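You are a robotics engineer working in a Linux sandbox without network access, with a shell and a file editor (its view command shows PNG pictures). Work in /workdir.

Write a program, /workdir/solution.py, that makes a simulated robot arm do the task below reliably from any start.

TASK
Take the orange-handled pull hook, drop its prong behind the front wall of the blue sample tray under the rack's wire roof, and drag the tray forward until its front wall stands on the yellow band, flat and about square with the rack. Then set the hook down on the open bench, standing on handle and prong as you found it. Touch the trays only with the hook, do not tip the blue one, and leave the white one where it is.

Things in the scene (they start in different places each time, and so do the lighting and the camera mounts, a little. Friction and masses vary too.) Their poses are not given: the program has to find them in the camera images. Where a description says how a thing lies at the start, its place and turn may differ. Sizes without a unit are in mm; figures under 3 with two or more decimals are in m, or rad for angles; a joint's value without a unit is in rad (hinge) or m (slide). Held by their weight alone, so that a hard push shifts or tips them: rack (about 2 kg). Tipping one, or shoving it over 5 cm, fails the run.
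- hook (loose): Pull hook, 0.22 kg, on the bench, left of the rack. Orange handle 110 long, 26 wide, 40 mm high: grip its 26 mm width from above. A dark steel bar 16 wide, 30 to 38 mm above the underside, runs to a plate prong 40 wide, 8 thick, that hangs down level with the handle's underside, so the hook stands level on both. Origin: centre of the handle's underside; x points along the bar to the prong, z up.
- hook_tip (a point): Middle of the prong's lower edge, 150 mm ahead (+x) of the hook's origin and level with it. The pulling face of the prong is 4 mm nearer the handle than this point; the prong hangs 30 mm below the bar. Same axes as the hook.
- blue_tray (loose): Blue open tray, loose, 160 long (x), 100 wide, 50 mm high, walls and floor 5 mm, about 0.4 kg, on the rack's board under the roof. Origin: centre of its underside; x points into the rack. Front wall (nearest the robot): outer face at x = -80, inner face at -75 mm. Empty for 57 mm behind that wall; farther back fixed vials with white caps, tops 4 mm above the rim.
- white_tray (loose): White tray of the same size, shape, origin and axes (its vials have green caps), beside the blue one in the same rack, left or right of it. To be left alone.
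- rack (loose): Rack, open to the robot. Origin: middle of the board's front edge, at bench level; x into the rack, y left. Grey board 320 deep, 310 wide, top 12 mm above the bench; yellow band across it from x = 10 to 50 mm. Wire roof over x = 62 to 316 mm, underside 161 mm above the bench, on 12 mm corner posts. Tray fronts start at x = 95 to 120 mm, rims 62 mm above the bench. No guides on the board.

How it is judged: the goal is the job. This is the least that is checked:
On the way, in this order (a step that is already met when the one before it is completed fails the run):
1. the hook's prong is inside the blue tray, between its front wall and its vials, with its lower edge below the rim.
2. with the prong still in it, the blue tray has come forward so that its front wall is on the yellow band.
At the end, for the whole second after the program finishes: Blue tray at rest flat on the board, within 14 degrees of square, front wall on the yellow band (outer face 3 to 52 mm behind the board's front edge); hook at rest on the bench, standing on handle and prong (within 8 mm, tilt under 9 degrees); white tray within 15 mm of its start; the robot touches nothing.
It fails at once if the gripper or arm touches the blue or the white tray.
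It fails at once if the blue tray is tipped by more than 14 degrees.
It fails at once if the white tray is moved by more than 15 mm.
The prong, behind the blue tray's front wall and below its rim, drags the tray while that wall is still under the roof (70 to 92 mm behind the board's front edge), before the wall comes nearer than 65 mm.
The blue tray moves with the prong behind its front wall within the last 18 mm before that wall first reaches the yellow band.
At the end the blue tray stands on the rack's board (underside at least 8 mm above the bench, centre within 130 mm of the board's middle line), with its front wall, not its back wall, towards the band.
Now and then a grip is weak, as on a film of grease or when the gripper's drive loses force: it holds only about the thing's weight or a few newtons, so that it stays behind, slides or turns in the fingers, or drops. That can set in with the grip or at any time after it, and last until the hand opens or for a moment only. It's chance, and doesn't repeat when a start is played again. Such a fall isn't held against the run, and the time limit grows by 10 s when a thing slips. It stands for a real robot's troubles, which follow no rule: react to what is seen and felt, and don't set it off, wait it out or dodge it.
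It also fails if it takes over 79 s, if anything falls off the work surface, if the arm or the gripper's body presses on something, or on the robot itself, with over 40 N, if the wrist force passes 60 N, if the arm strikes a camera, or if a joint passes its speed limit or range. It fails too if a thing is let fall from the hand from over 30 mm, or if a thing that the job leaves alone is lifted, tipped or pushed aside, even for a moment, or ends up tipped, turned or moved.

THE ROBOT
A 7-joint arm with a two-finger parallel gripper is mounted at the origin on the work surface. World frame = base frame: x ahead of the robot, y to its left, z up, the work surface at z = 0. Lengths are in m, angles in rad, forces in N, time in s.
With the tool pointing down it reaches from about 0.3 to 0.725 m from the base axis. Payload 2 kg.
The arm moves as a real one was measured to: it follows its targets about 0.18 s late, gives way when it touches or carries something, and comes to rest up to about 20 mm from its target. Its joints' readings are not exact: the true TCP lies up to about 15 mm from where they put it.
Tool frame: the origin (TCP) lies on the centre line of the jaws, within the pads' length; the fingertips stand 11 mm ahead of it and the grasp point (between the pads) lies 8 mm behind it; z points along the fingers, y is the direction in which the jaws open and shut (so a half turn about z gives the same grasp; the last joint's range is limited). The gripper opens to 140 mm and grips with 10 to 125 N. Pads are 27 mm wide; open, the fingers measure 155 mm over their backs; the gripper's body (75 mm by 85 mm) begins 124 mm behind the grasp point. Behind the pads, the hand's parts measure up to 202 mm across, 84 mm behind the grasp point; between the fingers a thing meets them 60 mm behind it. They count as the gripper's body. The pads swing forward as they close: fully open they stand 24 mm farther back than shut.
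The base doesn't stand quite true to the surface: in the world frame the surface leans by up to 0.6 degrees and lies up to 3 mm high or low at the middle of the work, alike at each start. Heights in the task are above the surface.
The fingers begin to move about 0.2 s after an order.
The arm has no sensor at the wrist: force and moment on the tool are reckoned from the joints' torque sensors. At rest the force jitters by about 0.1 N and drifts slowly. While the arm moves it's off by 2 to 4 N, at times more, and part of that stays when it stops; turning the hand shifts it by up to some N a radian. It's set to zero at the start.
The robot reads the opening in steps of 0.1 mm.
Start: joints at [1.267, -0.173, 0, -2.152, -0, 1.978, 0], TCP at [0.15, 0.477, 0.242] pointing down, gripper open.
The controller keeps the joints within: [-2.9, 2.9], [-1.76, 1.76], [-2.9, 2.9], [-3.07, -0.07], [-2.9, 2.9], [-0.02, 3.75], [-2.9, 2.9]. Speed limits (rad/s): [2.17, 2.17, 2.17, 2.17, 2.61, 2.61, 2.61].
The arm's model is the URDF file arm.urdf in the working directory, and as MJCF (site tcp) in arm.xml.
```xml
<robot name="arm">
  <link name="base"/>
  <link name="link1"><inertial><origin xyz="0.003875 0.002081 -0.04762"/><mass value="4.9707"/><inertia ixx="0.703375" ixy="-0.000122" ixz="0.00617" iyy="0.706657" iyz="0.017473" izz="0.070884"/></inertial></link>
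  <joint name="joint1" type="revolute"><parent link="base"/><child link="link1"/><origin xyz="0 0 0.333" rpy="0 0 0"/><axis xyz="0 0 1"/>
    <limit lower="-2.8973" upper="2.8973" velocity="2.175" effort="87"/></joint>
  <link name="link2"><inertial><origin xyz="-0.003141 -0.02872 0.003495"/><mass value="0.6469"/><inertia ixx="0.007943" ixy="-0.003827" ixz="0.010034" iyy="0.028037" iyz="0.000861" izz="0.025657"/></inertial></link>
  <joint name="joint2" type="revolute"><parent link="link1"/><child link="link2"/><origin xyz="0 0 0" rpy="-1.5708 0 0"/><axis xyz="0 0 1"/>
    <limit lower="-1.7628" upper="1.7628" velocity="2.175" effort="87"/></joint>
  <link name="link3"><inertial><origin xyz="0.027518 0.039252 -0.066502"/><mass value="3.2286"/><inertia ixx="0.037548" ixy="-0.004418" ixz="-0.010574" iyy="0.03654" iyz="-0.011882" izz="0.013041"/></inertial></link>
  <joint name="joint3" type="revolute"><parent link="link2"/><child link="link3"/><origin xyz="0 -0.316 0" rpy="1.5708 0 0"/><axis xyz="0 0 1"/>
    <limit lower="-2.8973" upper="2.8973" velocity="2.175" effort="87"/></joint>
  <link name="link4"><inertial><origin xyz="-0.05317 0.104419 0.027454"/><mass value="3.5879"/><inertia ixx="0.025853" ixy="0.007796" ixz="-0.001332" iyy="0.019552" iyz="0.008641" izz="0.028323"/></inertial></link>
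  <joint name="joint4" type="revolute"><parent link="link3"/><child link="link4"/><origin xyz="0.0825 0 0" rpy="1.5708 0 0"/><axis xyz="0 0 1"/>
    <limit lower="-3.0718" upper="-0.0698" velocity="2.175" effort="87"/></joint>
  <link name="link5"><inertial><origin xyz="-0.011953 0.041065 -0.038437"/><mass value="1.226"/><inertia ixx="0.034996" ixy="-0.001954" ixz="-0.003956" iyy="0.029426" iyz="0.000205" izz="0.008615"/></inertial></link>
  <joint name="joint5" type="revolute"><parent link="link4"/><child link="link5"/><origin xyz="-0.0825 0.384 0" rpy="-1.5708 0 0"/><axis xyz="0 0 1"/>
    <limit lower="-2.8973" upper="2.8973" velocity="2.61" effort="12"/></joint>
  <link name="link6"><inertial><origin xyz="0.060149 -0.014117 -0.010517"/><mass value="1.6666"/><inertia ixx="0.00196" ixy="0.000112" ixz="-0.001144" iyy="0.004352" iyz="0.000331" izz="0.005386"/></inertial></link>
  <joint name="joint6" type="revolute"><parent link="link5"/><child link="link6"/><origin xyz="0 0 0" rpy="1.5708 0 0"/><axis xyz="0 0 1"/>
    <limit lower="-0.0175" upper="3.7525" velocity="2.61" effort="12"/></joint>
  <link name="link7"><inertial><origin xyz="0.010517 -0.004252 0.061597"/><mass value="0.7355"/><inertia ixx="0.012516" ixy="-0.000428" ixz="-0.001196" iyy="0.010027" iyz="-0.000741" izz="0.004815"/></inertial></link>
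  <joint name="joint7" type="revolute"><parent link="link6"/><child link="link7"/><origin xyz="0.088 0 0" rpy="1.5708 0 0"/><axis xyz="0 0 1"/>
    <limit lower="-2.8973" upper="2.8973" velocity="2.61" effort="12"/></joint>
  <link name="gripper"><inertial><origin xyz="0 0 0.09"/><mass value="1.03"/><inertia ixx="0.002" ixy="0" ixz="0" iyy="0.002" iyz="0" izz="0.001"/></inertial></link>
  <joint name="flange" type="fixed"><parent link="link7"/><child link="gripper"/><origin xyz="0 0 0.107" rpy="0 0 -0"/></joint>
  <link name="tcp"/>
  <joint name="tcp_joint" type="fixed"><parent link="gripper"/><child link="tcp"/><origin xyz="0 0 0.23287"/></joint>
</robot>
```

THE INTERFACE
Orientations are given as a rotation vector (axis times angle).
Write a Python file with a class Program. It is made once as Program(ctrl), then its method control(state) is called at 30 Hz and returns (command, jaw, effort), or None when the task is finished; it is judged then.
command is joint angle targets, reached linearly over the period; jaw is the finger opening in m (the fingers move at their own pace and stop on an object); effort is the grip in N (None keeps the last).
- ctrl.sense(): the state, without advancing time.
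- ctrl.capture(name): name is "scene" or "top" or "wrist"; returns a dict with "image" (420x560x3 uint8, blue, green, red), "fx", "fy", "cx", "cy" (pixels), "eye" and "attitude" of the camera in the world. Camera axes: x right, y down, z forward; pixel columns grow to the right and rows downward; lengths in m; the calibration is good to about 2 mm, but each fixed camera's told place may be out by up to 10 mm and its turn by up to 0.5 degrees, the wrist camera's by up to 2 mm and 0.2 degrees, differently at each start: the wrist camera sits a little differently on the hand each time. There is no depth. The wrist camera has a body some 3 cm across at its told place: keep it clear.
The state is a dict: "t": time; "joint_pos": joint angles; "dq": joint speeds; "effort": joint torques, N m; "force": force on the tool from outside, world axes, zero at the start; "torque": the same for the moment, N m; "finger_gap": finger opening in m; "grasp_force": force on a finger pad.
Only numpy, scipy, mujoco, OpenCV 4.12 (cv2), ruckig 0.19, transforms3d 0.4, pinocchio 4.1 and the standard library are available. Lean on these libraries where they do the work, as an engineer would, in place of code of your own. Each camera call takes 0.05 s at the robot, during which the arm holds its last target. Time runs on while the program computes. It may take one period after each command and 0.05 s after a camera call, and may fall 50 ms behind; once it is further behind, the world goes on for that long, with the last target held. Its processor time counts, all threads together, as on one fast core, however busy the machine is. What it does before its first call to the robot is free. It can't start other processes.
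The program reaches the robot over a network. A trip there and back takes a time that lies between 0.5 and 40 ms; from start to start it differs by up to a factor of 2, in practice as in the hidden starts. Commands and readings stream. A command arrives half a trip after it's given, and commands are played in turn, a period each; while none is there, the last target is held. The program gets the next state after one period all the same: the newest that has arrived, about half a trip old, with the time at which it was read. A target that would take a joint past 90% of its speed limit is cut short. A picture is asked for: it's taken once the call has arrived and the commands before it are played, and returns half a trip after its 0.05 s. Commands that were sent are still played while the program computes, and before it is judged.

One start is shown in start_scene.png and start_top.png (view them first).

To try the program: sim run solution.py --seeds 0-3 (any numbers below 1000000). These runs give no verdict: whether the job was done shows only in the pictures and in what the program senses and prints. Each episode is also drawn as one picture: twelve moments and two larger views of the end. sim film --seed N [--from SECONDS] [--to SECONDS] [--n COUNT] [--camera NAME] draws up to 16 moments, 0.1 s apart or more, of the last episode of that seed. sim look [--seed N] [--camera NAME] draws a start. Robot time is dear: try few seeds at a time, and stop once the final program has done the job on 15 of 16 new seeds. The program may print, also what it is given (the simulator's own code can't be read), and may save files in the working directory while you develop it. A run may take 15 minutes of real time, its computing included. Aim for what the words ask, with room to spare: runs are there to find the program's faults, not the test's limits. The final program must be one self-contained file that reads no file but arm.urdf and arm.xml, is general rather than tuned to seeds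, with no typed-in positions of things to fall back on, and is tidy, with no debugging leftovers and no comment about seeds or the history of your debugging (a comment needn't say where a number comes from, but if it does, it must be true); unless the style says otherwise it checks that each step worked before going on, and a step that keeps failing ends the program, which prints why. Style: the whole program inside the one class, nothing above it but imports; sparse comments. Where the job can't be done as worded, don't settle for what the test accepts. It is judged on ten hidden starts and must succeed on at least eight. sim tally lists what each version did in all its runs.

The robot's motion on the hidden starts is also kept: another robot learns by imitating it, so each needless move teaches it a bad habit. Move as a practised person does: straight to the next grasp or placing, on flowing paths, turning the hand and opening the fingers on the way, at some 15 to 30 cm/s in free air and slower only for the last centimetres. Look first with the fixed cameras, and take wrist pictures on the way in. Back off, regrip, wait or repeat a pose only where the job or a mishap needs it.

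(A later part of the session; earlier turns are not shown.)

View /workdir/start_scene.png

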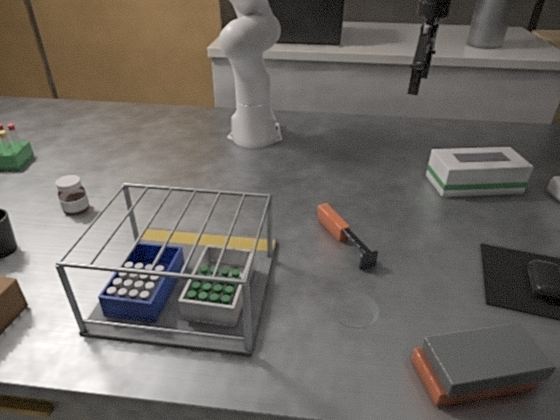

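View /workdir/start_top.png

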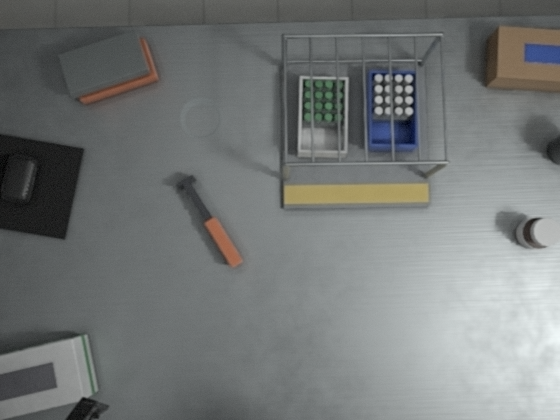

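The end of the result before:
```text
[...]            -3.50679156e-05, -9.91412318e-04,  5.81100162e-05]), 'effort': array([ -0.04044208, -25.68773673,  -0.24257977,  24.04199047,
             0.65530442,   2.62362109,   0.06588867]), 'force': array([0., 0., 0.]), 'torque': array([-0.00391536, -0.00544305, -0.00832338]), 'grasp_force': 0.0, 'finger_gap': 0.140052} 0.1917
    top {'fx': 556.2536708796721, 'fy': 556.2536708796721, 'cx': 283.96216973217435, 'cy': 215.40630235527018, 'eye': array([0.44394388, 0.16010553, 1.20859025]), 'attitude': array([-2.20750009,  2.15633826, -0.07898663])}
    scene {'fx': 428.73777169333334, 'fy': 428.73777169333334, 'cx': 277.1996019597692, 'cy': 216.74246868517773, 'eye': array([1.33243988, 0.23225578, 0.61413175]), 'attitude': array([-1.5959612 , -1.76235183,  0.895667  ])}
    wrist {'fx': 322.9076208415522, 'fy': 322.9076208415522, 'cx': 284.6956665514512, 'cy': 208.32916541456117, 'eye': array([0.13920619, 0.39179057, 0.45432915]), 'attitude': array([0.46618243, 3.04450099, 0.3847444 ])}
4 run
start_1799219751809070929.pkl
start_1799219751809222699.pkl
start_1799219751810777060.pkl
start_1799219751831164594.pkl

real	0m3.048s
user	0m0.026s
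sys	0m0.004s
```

```bash
cd /workdir; cat > /tmp/a.py <<'E'
import numpy as np, pickle, glob, mujoco, cv2
from scipy.spatial.transform import Rotation as R
np.set_printoptions(precision=4,suppress=True)
m=mujoco.MjModel.from_xml_path('arm.xml');d=mujoco.MjData(m)
ims=[]
for f in sorted(glob.glob('log/start*')):
    D=pickle.load(open(f,'rb'))
    d.qpos[:]=D['st']['joint_pos'];mujoco.mj_kinematics(m,d)
    p=d.site_xpos[0];Rt=d.site_xmat[0].reshape(3,3)
    w=D['wrist'];print(p,Rt,Rt.T@(w['eye']-p),Rt.T@R.from_rotvec(w['attitude']).as_matrix(),sep='\n')
    ims.append(w['image'])
cv2.imwrite('/tmp/m.png',np.vstack([np.hstack(ims[:2]),np.hstack(ims[2:])]))
t=D['top']['image'];cv2.imwrite('/tmp/t.png',cv2.resize(t[20:380,150:560],None,fx=3,fy=3,interpolation=cv2.INTER_CUBIC))
E
python /tmp/a.py; ls pics
```

View /tmp/m.png

View /tmp/t.png

```text
[0.1494 0.4767 0.2412]
[[ 0.2991  0.9542 -0.0006]
 [ 0.9542 -0.2991 -0.002 ]
 [-0.0021 -0.     -1.    ]]
[-0.0845  0.0156 -0.213 ]
[[ 0.      0.9681  0.2507]
 [-1.      0.0001 -0.0002]
 [-0.0003 -0.2507  0.9681]]
[0.1494 0.4767 0.2412]
[[ 0.2991  0.9542 -0.0006]
 [ 0.9542 -0.2991 -0.002 ]
 [-0.0021 -0.     -1.    ]]
[-0.0845  0.0156 -0.213 ]
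[[ 0.      0.9681  0.2507]
 [-1.      0.0001 -0.0003]
 [-0.0003 -0.2507  0.9681]]
[0.1494 0.4767 0.2412]
[[ 0.2991  0.9542 -0.0006]
 [ 0.9542 -0.2991 -0.002 ]
 [-0.0021 -0.     -1.    ]]
[-0.0845  0.0156 -0.213 ]
[[ 0.0001  0.9681  0.2507]
 [-1.      0.0001 -0.0002]
 [-0.0003 -0.2507  0.9681]]
[0.1494 0.4767 0.2412]
[[ 0.2991  0.9542 -0.0006]
 [ 0.9542 -0.2991 -0.002 ]
 [-0.0021 -0.     -1.    ]]
[-0.0845  0.0156 -0.213 ]
[[ 0.0001  0.9681  0.2507]
 [-1.      0.0001 -0.0003]
 [-0.0003 -0.2507  0.9681]]
look_1.png
look_2.png
look_3.png
look_4.png
look_5.png
look_6.png
look_7.png
look_8.png
```

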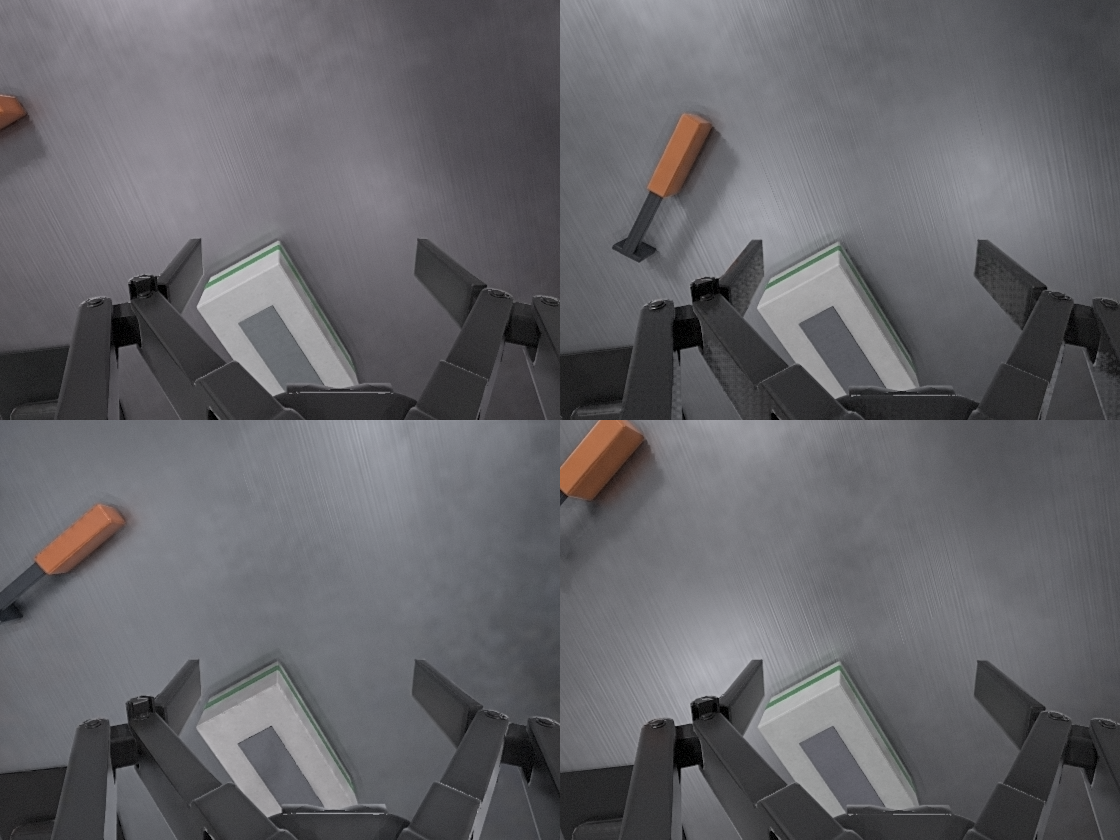

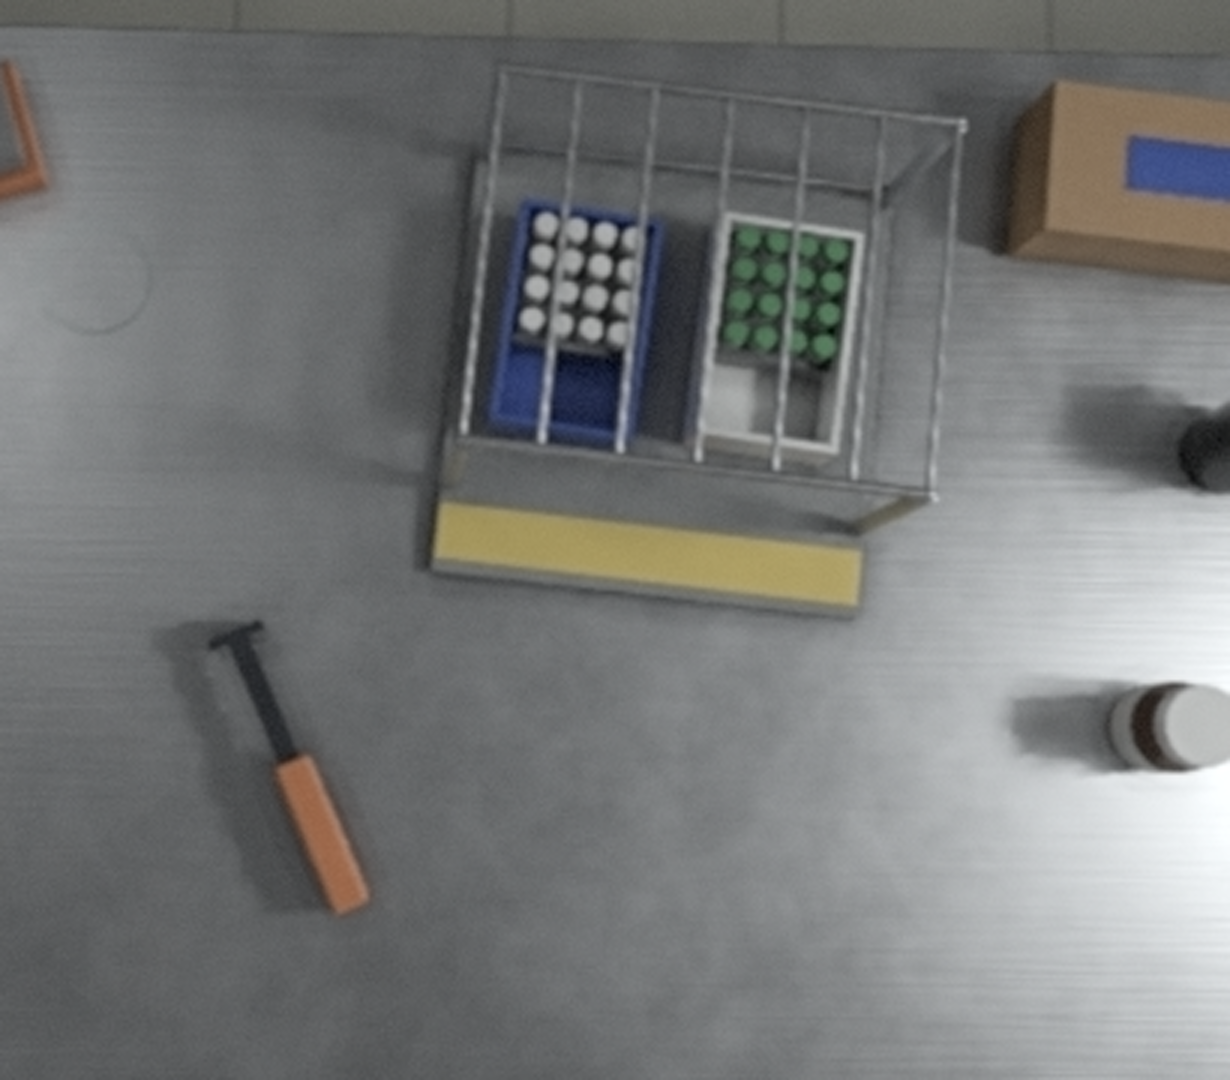

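```bash
cd /workdir; cat > /tmp/a.py <<'E'
import numpy as np, pickle, glob, cv2
fs=sorted(glob.glob('log/start*'))
D=pickle.load(open(fs[1],'rb'))
a=cv2.resize(D['wrist']['image'][100:280,30:180],None,fx=5,fy=5,interpolation=cv2.INTER_NEAREST)
b=cv2.resize(D['scene']['image'][120:345,40:440],None,fx=4,fy=4,interpolation=cv2.INTER_CUBIC)[:, :1300]
cv2.imwrite('/tmp/t.png',np.hstack([a,b]))
rows=[]
for i in (1,2,3,7,8):
    im=cv2.imread(f'pics/look_{i}.png');h=cv2.cvtColor(cv2.GaussianBlur(im,(3,3),0),cv2.COLOR_BGR2HSV)
    for nm,lo,hi in (('o',(4,100,70),(17,255,255)),('y',(20,80,80),(36,255,255)),('b',(105,120,40),(128,255,255))):
        m=cv2.inRange(h,lo,hi);n,l,st,c=cv2.connectedComponentsWithStats(m)
        for k in range(1,n):
            if st[k,4]>150: print(i,nm,st[k],np.median(h[l==k],0),np.median(im[l==k],0))
E
python /tmp/a.py
```

View /tmp/t.png

```text
1 o [ 84  43  74  59 558] [ 10. 112. 128.] [ 72.  91. 129.]
1 o [505  89  55   8 229] [ 14. 106.  95.] [55. 74. 94.]
1 o [160 295  39  45 649] [ 11. 124. 167.] [ 84. 113. 166.]
1 y [ 321  203  143   30 2217] [ 27. 100. 176.] [107. 169. 176.]
1 b [343 143  15  29 340] [112.5 137.  128. ] [127.  76.  59.]
1 b [363 148  22  25 467] [113. 137.  79.] [79. 46. 36.]
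2 o [ 89  53  73  58 590] [ 10. 111. 126.] [ 72.  90. 127.]
2 o [201 281  25  49 536] [ 10. 122. 178.] [ 93. 121. 179.]
2 y [ 278  223  140   32 2122] [ 29.  98. 183.] [114. 179. 183.]
2 b [526  60  34  16 461] [111. 140. 157.] [157.  95.  71.]
2 b [300 178  22  24 409] [112. 128. 130.] [129.  80.  64.]
3 o [ 90  71  73  29 464] [ 10. 114. 118.] [ 66.  83. 119.]
3 o [243 272  27  51 579] [ 11. 125. 155.] [ 76. 104. 154.]
3 y [ 295  189  140   31 2262] [ 24. 106. 167.] [ 99. 154. 167.]
3 b [528  68  32  16 412] [113. 136. 136.] [136.  81.  64.]
3 b [315 134  15  28 315] [113. 141. 107.] [107.  61.  48.]
3 b [334 139  22  25 436] [114. 142.  68.] [68. 38. 30.]
7 o [  89  115   61   82 2408] [ 11. 142. 162.] [ 70. 103. 162.]
8 o [    5     0   193    93 15468] [ 17. 110. 114.] [ 64.  91. 113.]
8 o [  0  17  25  73 968] [ 17. 115. 102.] [ 56.  82. 102.]
8 o [325 170  18  32 283] [  8. 111. 164.] [ 88. 107. 160.]
8 o [ 411  334  120   57 1290] [  8. 121. 103.] [ 55.  68. 103.]
8 o [  0 413  39   7 174] [ 16. 122.  92.] [49. 73. 94.]
8 b [226 216  25  15 325] [113. 184. 101.] [101.  45.  27.]
8 b [212 265  51  18 837] [113. 146.  96.] [95. 53. 40.]
```

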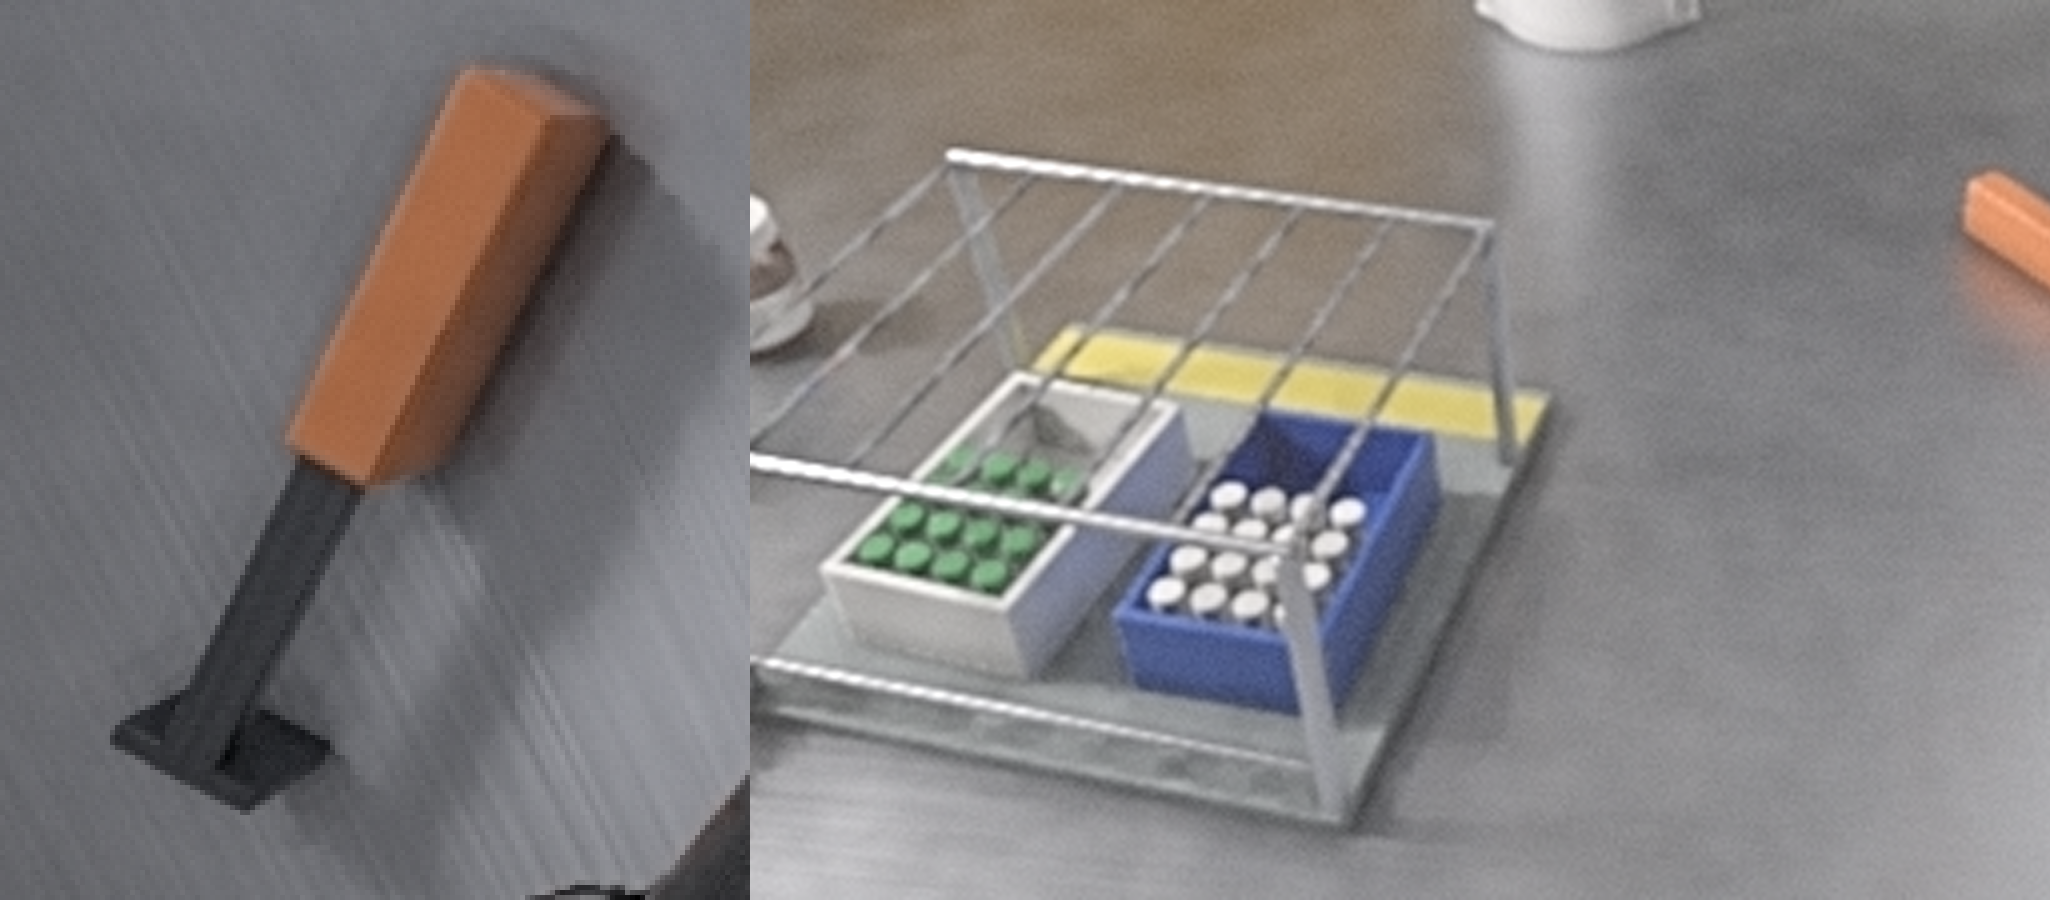

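```bash
cd /workdir; cat > dev/head.py <<'E'
import cv2
import mujoco
import numpy as np
from scipy.optimize import least_squares
from scipy.spatial.transform import Rotation


class Program:
    DT = 1 / 30

    # Models: boxes (low corner, high corner, colour) in the thing's own frame.
    HANDLE = [((-.055, -.013, 0), (.055, .013, .040), "orange")]
    HOOK = HANDLE + [((.055, -.008, .030), (.150, .008, .038), "dark"),
                     ((.146, -.020, 0), (.154, .020, .038), "dark")]
    TRAY = [((-.080, -.050, 0), (.080, .050, .050), "blue")]
    BAND = [((.010, -.155, .012), (.050, .155, .0125), "yellow")]

    # Per colour: HSV range, weights on (B, G, R) that make it stand out, least step at an edge.
    COLOURS = {"orange": ((3, 85, 55), (17, 255, 255), (-.3, -.7, 1), 10),
               "yellow": ((20, 60, 70), (37, 255, 255), (-1, 1, 0), 10),
               "blue": ((104, 105, 30), (128, 255, 255), (1, 0, -1), 9),
               "dark": ((0, 0, 0), (180, 255, 85), (-.33, -.34, -.33), 8)}
E
cat > dev/vision.py <<'E'

    # ---- geometry ----

    @staticmethod
    def frame(pos, yaw=0.0, pitch=0.0, roll=0.0):
        T = np.eye(4)
        T[:3, :3] = Rotation.from_euler("ZYX", [yaw, pitch, roll]).as_matrix()
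        T[:3, 3] = pos
        return T

    @staticmethod
    def coords(T):
        """Position, yaw, pitch and roll of a frame."""
        return np.r_[T[:3, 3], Rotation.from_matrix(T[:3, :3]).as_euler("ZYX")]

    @staticmethod
    def apply(T, points):
        return np.asarray(points, float) @ T[:3, :3].T + T[:3, 3]

    # ---- vision ----

    def look(self, name):
        view = self.ctrl.capture(name)
        view["R"] = Rotation.from_rotvec(view["attitude"]).as_matrix()
        view["eye"] = np.asarray(view["eye"]) + self.camera_shift[name]
        view["f"] = np.array([view["fx"], view["fy"]])
        view["c"] = np.array([view["cx"], view["cy"]])
        return view

    @staticmethod
    def project(view, points):
        p = (points - view["eye"]) @ view["R"]
        return p[:, :2] / np.maximum(p[:, 2:], 0.01) * view["f"] + view["c"]

    @staticmethod
    def unproject(view, pixels, height):
        rays = np.c_[(pixels - view["c"]) / view["f"], np.ones(len(pixels))] @ view["R"].T
        return view["eye"] + rays * (height - view["eye"][2]) / rays[:, 2:]

    def mask(self, view, colour):
        if "hsv" not in view:
            view["hsv"] = cv2.cvtColor(cv2.GaussianBlur(view["image"], (3, 3), 0), cv2.COLOR_BGR2HSV)
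        if colour not in view:
            view[colour] = cv2.inRange(view["hsv"], *self.COLOURS[colour][:2])
        return view[colour]

    def blobs(self, view, colour, height):
        """Patches of a colour, each as points on a level plane."""
        count, labels, stats, _ = cv2.connectedComponentsWithStats(self.mask(view, colour))
        return [self.unproject(view, np.argwhere(labels == k)[:, ::-1], height)
                for k in range(1, count) if stats[k, cv2.CC_STAT_AREA] > 80]

    @staticmethod
    def oblong(points):
        """Centre, direction (within a quarter turn of ahead), length and width of a patch."""
        centre, (a, b), angle = cv2.minAreaRect(np.float32(points[:, :2] * 1000))
        angle = np.radians(angle + (90 if b > a else 0))
        return np.array(centre) / 1000, (angle + np.pi / 2) % np.pi - np.pi / 2, max(a, b) / 1000, min(a, b) / 1000

    def hulls(self, view, model, T):
        """For each box, the corners on its outline: in the thing's frame and in the picture."""
        found = []
        for low, high, _ in model:
            corners = np.where(np.indices((2, 2, 2)).reshape(3, 8).T, high, low)
            pixels = self.project(view, self.apply(T, corners))
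            order = cv2.convexHull(np.float32(pixels), returnPoints=False).ravel()
            found.append((corners[order], pixels[order]))
        return found

    def edges(self, view, model, T, reach):
        """Pairs points on the model's outline with the colour edges found across it."""
        hulls = self.hulls(view, model, T)
        steps = np.arange(-reach - 1.5, reach + 1.6, 0.5)
        size = np.array(view["image"].shape[1::-1])
        matches, tried = [], 0
        for k, ((corners, pixels), (_, _, colour)) in enumerate(zip(hulls, model)):
            points, normals = [], []
            for a, b, side in zip(corners, np.roll(corners, -1, 0), np.roll(pixels, -1, 0) - pixels):
                length = np.hypot(*side)
                if length > 5:
                    share = np.linspace(2 / length, 1 - 2 / length, int(np.clip(length / 3, 2, 24)))
                    points.append(a + share[:, None] * (b - a))
                    normals.append(np.tile([side[1] / length, -side[0] / length], (len(share), 1)))
            if not points:
                continue
            points, normals = np.vstack(points), np.vstack(normals)
            at = self.project(view, self.apply(T, points))
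            keep = np.all((at > 4) & (at < size - 5), axis=1)
            if colour == "dark":
                for j, (_, other) in enumerate(hulls):
                    if j != k:
                        keep &= [cv2.pointPolygonTest(np.float32(other), tuple(p), False) < 0 for p in at + 2 * normals]
            if not keep.any():
                continue
            points, normals, at = points[keep], normals[keep], at[keep]
            tried += len(at)
            grid = np.float32(at[:, None] + steps[:, None] * normals[:, None])
            strip = cv2.remap(view["image"], grid, None, cv2.INTER_LINEAR, borderMode=cv2.BORDER_REPLICATE)
            weights, least = self.COLOURS[colour][2:]
            profile = strip @ np.array(weights)
            drop = profile[:, :-4] - profile[:, 4:]
            offsets = steps[2:-2]
            best = 1 + np.argmax((drop * np.exp(-0.5 * (offsets / reach) ** 2))[:, 1:-1], axis=1)
            rows = np.arange(len(at))
            near = np.maximum(drop - drop[rows, best, None] / 2, 0) * (abs(offsets - offsets[best, None]) < 1.6)
            shift = near @ offsets / (near.sum(1) + 1e-9)
            edge = at + shift[:, None] * normals
            inside = np.clip(np.rint(edge - 1.5 * normals).astype(int), 0, size - 1)
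            good = (drop[rows, best] > least) & (self.mask(view, colour)[inside[:, 1], inside[:, 0]] > 0)
            matches.append(np.c_[points, normals, edge][good])
        return np.vstack(matches + [np.zeros((0, 7))]), tried

    def fit(self, views, model, guess, spread, reaches=(10, 5, 3)):
        """Pose that lays the model's outline on the pictures, and the share of outline that agrees.

        spread: how far the pose may be from the guess, along the world's axes and about its own.
        """
        spread = np.array(spread, float)
        free = spread > 0

        def pose(x):
            change = np.zeros(6)
            change[free] = x * spread[free]
            T = guess.copy()
            T[:3, :3] = guess[:3, :3] @ cv2.Rodrigues(change[3:])[0]
            T[:3, 3] += change[:3]
            return T

        def misses(x):
            T = pose(x)
            return np.concatenate([((self.project(v, self.apply(T, m[:, :3])) - m[:, 5:]) * m[:, 3:5]).sum(1)
                                   for v, (m, _) in zip(views, found)])

        def cost(x, soft):
            miss = misses(x)
            return np.r_[np.sign(miss) * soft * np.sqrt(np.log1p((miss / soft) ** 2)), x]

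        x = np.zeros(free.sum())
        for reach in reaches:
            found = [self.edges(v, model, pose(x), reach) for v in views]
            if sum(len(m) for m, _ in found) < 12:
                return guess, 0.0
            x = least_squares(cost, x, args=(reach / 4,), method="lm", ftol=3e-3, max_nfev=60, x_scale=1.0).x
        return pose(x), np.sum(abs(misses(x)) < 1.2) / sum(n for _, n in found)

    def find_rack(self, top):
        for patch in sorted(self.blobs(top, "yellow", .012), key=len, reverse=True):
            centre, angle, length, width = self.oblong(patch)
            if abs(length - .31) < .04 and abs(width - .04) < .02:
                guess = self.frame([*centre, 0], angle - np.sign(angle) * np.pi / 2) @ self.frame([-.03, 0, 0])
                rack, share = self.fit([top], self.BAND, guess, (.02, .02, 0, 0, 0, .1))
                if share > .6:
                    return rack

    def find_tray(self, views, rack):
        """The blue tray's pose in the rack's frame."""
        blue = np.vstack(self.blobs(views[0], "blue", .045) + [np.zeros((0, 3))])
        blue = self.apply(np.linalg.inv(rack), blue)
        blue = blue[(abs(blue[:, 0] - .15) < .17) & (abs(blue[:, 1]) < .16)]
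        if len(blue) > 100:
            front, middle = np.percentile(blue[:, 0], 1), np.percentile(blue[:, 1], [2, 98]).mean()
            guess = rack @ self.frame([front + .08, middle, .012])
            tray, share = self.fit(views, self.TRAY, guess, (.02, .02, 0, 0, 0, .1), (8, 5, 3))
            if share > .35:
                return np.linalg.inv(rack) @ tray

    def find_hook(self, top):
        best, least = None, .55
        for patch in self.blobs(top, "orange", .035):
            centre, angle, length, width = self.oblong(patch)
            if abs(length - .115) < .025 and width < .055:
                for yaw in (angle, angle + np.pi):
                    hook, share = self.fit([top], self.HOOK, self.frame([*centre, 0], yaw), (.01, .01, 0, 0, 0, .1), (5, 3))
                    if share > least:
                        best, least = hook, share
        return best
E
cat > dev/off.py <<'E'
import numpy as np, pickle, glob, cv2, time
np.set_printoptions(precision=4,suppress=True,linewidth=160)
ns={};exec(open('/workdir/dev/head.py').read()+open('/workdir/dev/vision.py').read(),ns)
P=ns['Program'].__new__(ns['Program']);P.camera_shift={n:np.zeros(3) for n in('top','scene','wrist')}
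def V(raw):
    class C:
        def capture(s,n): return {k:raw[k] for k in('image','fx','fy','cx','cy','eye','attitude')}
    P.ctrl=C();return P.look('top')
def draw(v,items,z=2):
    im=cv2.resize(v['image'],None,fx=z,fy=z,interpolation=cv2.INTER_CUBIC)
    for m,T in items:
        for c,p in P.hulls(v,m,T): cv2.polylines(im,[np.int32(((p+.5)*z-.5)*16)],True,(0,255,0),1,cv2.LINE_AA,4)
    return im
def mm(T): 
    c=P.coords(T);return np.round(np.r_[c[:3]*1000,np.degrees(c[3:])],1)
E
cat > /tmp/a.py <<'E'
exec(open('dev/off.py').read())
out=[]
for f in sorted(glob.glob('log/start*')):
    D=pickle.load(open(f,'rb'));top,sc,wr=V(D['top']),V(D['scene']),V(D['wrist'])
    t=time.process_time()
    rack=P.find_rack(top);tray=P.find_tray([top],rack);hook=P.find_hook(top)
    print(time.process_time()-t,mm(rack),mm(tray),mm(hook))
    for m,T in((P.BAND,rack),(P.TRAY,rack@tray),(P.HOOK,hook)):
        for v in(top,sc,wr):
            if v is wr and m is not P.HOOK: continue
            t=time.process_time();r,s=P.fit([v],m,T,(.02,.02,.02*(v is wr),0,0,.1),(20,10,5,3) if v is wr else (10,5,3));print('   ',mm(r),round(s,2),round(time.process_time()-t,3))
    out.append(draw(top,[(P.BAND,rack),(P.TRAY,rack@tray),(P.HOOK,hook)])[:720,200:])
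cv2.imwrite('/tmp/m.png',np.vstack([np.hstack(out[:2]),np.hstack(out[2:])]))
E
OMP_NUM_THREADS=1 python /tmp/a.py
```

View /tmp/m.png

```text
Traceback (most recent call last):
  File "/tmp/a.py", line 7, in <module>
    print(time.process_time()-t,mm(rack),mm(tray),mm(hook))
                                         ~~^^^^^^
  File "<string>", line 15, in mm
  File "<string>", line 36, in coords
TypeError: 'NoneType' object is not subscriptable
```

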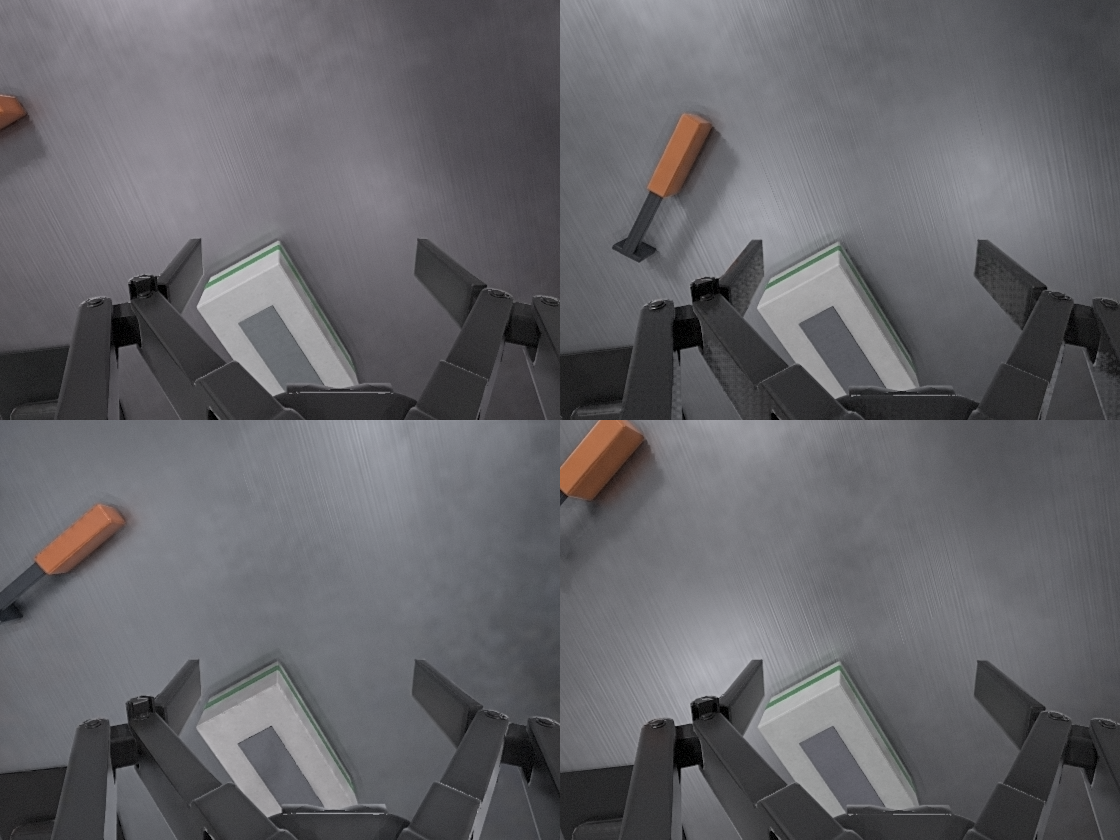

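```bash
cd /workdir; cat > /tmp/b.py <<'E'
exec(open('dev/off.py').read())
out=[]
f0=P.fit
def fit(v,m,g,*a):
    r=f0(v,m,g,*a);print(m[0][2],mm(g),mm(r[0]),r[1]);
    if m is P.TRAY:
        im=draw(v[0],[(m,r[0])],5)
        for e in P.edges(v[0],m,r[0],3)[0]: cv2.circle(im,np.int32((e[5:]+.5)*5),2,(0,0,255),-1)
        c=np.int32(P.project(v[0],r[0][None,:3,3])[0]*5);out.append(im[c[1]-280:c[1]+280,c[0]-220:c[0]+220])
    return r
P.fit=fit
for f in sorted(glob.glob('log/start*')):
    D=pickle.load(open(f,'rb'));top=V(D['top'])
    rack=P.find_rack(top);tray=P.find_tray([top],rack);hook=P.find_hook(top)
cv2.imwrite('/tmp/m.png',np.hstack(out))
E
python /tmp/b.py
```

View /tmp/m.png

```text
yellow [ 530.7 -120.1    0.     1.3    0.     0. ] [ 530.8 -121.7    0.     1.2    0.     0. ] 0.9833333333333333
blue [729.2 -44.2  12.    1.2   0.    0. ] [729.2 -44.2  12.    1.2   0.    0. ] 0.0
orange [500.  256.8   0.    8.    0.    0. ] [499.7 256.1   0.    8.6   0.    0. ] 0.6025641025641025
orange [ 500.   256.8    0.  -172.     0.     0. ] [ 499.3  255.9    0.  -171.6    0.     0. ] 0.475
yellow [519.6 -83.    0.   -6.9   0.    0. ] [519.3 -85.2   0.   -7.    0.    0. ] 0.95
blue [717.2 -29.4  12.   -7.    0.    0. ] [724.9 -21.4  12.   -7.3   0.    0. ] 0.18072289156626506
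orange [ 807.3 -387.1    0.    84.6    0.     0. ] [ 807.3 -387.1    0.    84.6    0.     0. ] 0.0
orange [ 807.3 -387.1    0.   -95.4    0.     0. ] [ 807.3 -387.1    0.   -95.4    0.     0. ] 0.0
orange [350.2 357.7   0.   39.9   0.    0. ] [348.5 358.1   0.   39.6   0.    0. ] 0.9166666666666666
orange [ 350.2  357.7    0.  -140.1    0.     0. ] [ 347.9  357.5    0.  -140.2    0.     0. ] 0.4691358024691358
yellow [465.1  23.4   0.    6.3   0.    0. ] [464.6  23.7   0.    6.2   0.    0. ] 0.9166666666666666
blue [651.4 109.1  12.    6.2   0.    0. ] [651.4 109.1  12.    6.2   0.    0. ] 0.0
orange [ 853.9 -299.2    0.    -5.1    0.     0. ] [ 853.9 -299.2    0.    -5.1    0.     0. ] 0.0
orange [ 853.9 -299.2    0.   174.9    0.     0. ] [ 853.9 -299.2    0.   174.9    0.     0. ] 0.0
orange [362.4 311.4   0.   17.8   0.    0. ] [361.1 312.1   0.   17.9   0.    0. ] 0.8024691358024691
orange [ 362.4  311.4    0.  -162.2    0.     0. ] [ 360.6  312.5    0.  -162.3    0.     0. ] 0.4810126582278481
yellow [558.1 -30.    0.   -5.7   0.    0. ] [557.7 -31.6   0.   -5.7   0.    0. ] 1.0
blue [748.2  32.7  12.   -5.7   0.    0. ] [754.1  22.6  12.   -8.7   0.    0. ] 0.25925925925925924
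orange [ 874.9 -316.9    0.    -6.3    0.     0. ] [ 874.9 -316.9    0.    -6.3    0.     0. ] 0.0
orange [ 874.9 -316.9    0.   173.7    0.     0. ] [ 874.9 -316.9    0.   173.7    0.     0. ] 0.0
orange [384.8 199.4   0.   24.    0.    0. ] [384.8 198.5   0.   24.4   0.    0. ] 0.9125
orange [ 384.8  199.4    0.  -156.     0.     0. ] [ 384.1  197.8    0.  -156.2    0.     0. ] 0.4878048780487805
```

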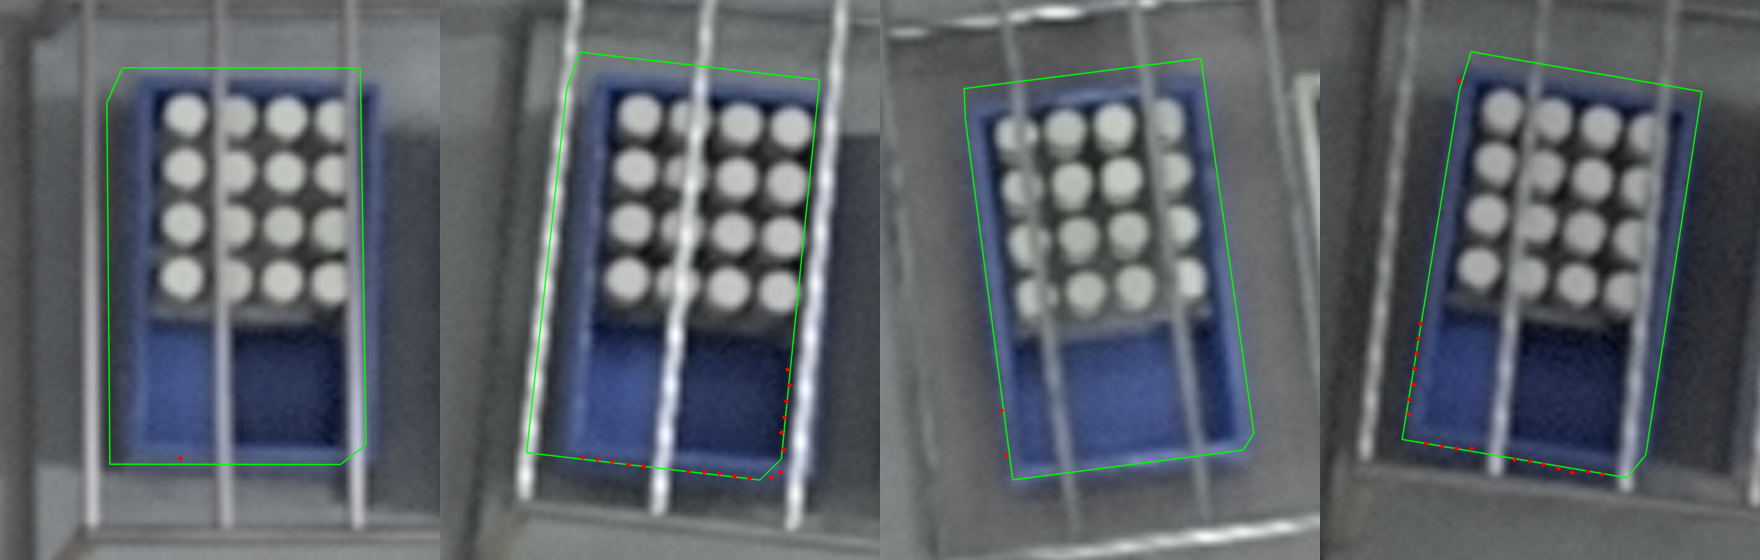

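```bash
cd /workdir; sed -i 's/"blue": ((104, 105, 30), (128, 255, 255), (1, 0, -1), 9)/"blue": ((102, 65, 30), (128, 255, 255), (1, 0, -1), 7)/' dev/head.py
cat > /tmp/b.py <<'E'
exec(open('dev/off.py').read())
out=[];o2=[];o3=[]
f0=P.fit
def crop(im,v,T,z):
    c=np.int32(P.project(v,T[None,:3,3])[0]*z);return im[c[1]-280:c[1]+280,c[0]-220:c[0]+220]
for f in sorted(glob.glob('log/start*')):
    D=pickle.load(open(f,'rb'));top=V(D['top']);sc=V(D['scene'])
    rack=P.find_rack(top);tray=P.find_tray([top],rack)
    r2,s=P.fit([sc],P.BAND,rack,(.02,.02,0,0,0,.01),(14,8,4,3));print(mm(rack),mm(r2),s)
    sc['eye']=sc['eye']+rack[:3,3]-r2[:3,3]
    print(mm(tray))
    for vs in([top],[sc],[top,sc]):
        T,s=P.fit(vs,P.TRAY,rack@tray,(.02,.02,0,0,0,.1),(5,3,3));print('  ',mm(np.linalg.inv(rack)@T),s)
    for v,o in((top,out),(sc,o2)):
        im=draw(v,[(P.TRAY,T)],4)
        for e in P.edges(v,P.TRAY,T,3)[0]: cv2.circle(im,np.int32((e[5:]+.5)*4),2,(0,0,255),-1)
        o.append(crop(im,v,T,4))
    o3.append(crop(cv2.cvtColor(cv2.resize(P.mask(top,'blue'),None,fx=4,fy=4),8),top,T,4))
cv2.imwrite('/tmp/m.png',np.vstack([np.hstack(o) for o in(out,o2,o3)]))
E
python /tmp/b.py
```

View /tmp/m.png

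```text
[ 530.8 -121.7    0.     1.2    0.     0. ] [ 530.7 -133.2    0.     1.     0.     0. ] 0.6363636363636364
[198.4  64.4  12.   -1.3   0.    0. ]
   [198.4  64.4  12.   -1.3   0.    0. ] 0.8536585365853658
   [191.   71.   12.   -2.7   0.    0. ] 0.3048780487804878
   [197.3  64.4  12.   -1.    0.    0. ] 0.43636363636363634
[519.3 -85.2   0.   -7.    0.    0. ] [492.4 -93.2   0.   -6.9   0.    0. ] 0.7818181818181819
[193.2  76.4  12.    2.    0.    0. ]
   [193.1  76.4  12.    2.    0.    0. ] 0.6144578313253012
   [192.5  80.3  12.    0.4   0.    0. ] 0.6666666666666666
   [192.4  78.2  12.    1.2   0.    0. ] 0.5182926829268293
[464.6  23.7   0.    6.2   0.    0. ] [464.6  23.7   0.    6.2   0.    0. ] 0.0
[191.1  64.9  12.   -0.3   0.    0. ]
   [191.   64.8  12.   -0.3   0.    0. ] 0.9125
   [199.5  72.   12.    0.4   0.    0. ] 0.23684210526315788
   [191.8  65.   12.   -0.3   0.    0. ] 0.46153846153846156
[557.7 -31.6   0.   -5.7   0.    0. ] [548.8 -24.1   0.   -5.5   0.    0. ] 0.7636363636363637
[187.1  72.6  12.   -1.5   0.    0. ]
   [187.1  72.5  12.   -1.4   0.    0. ] 0.8641975308641975
   [179.2  72.6  12.   -2.1   0.    0. ] 0.6666666666666666
   [184.8  72.8  12.   -2.    0.    0. ] 0.6227544910179641
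```

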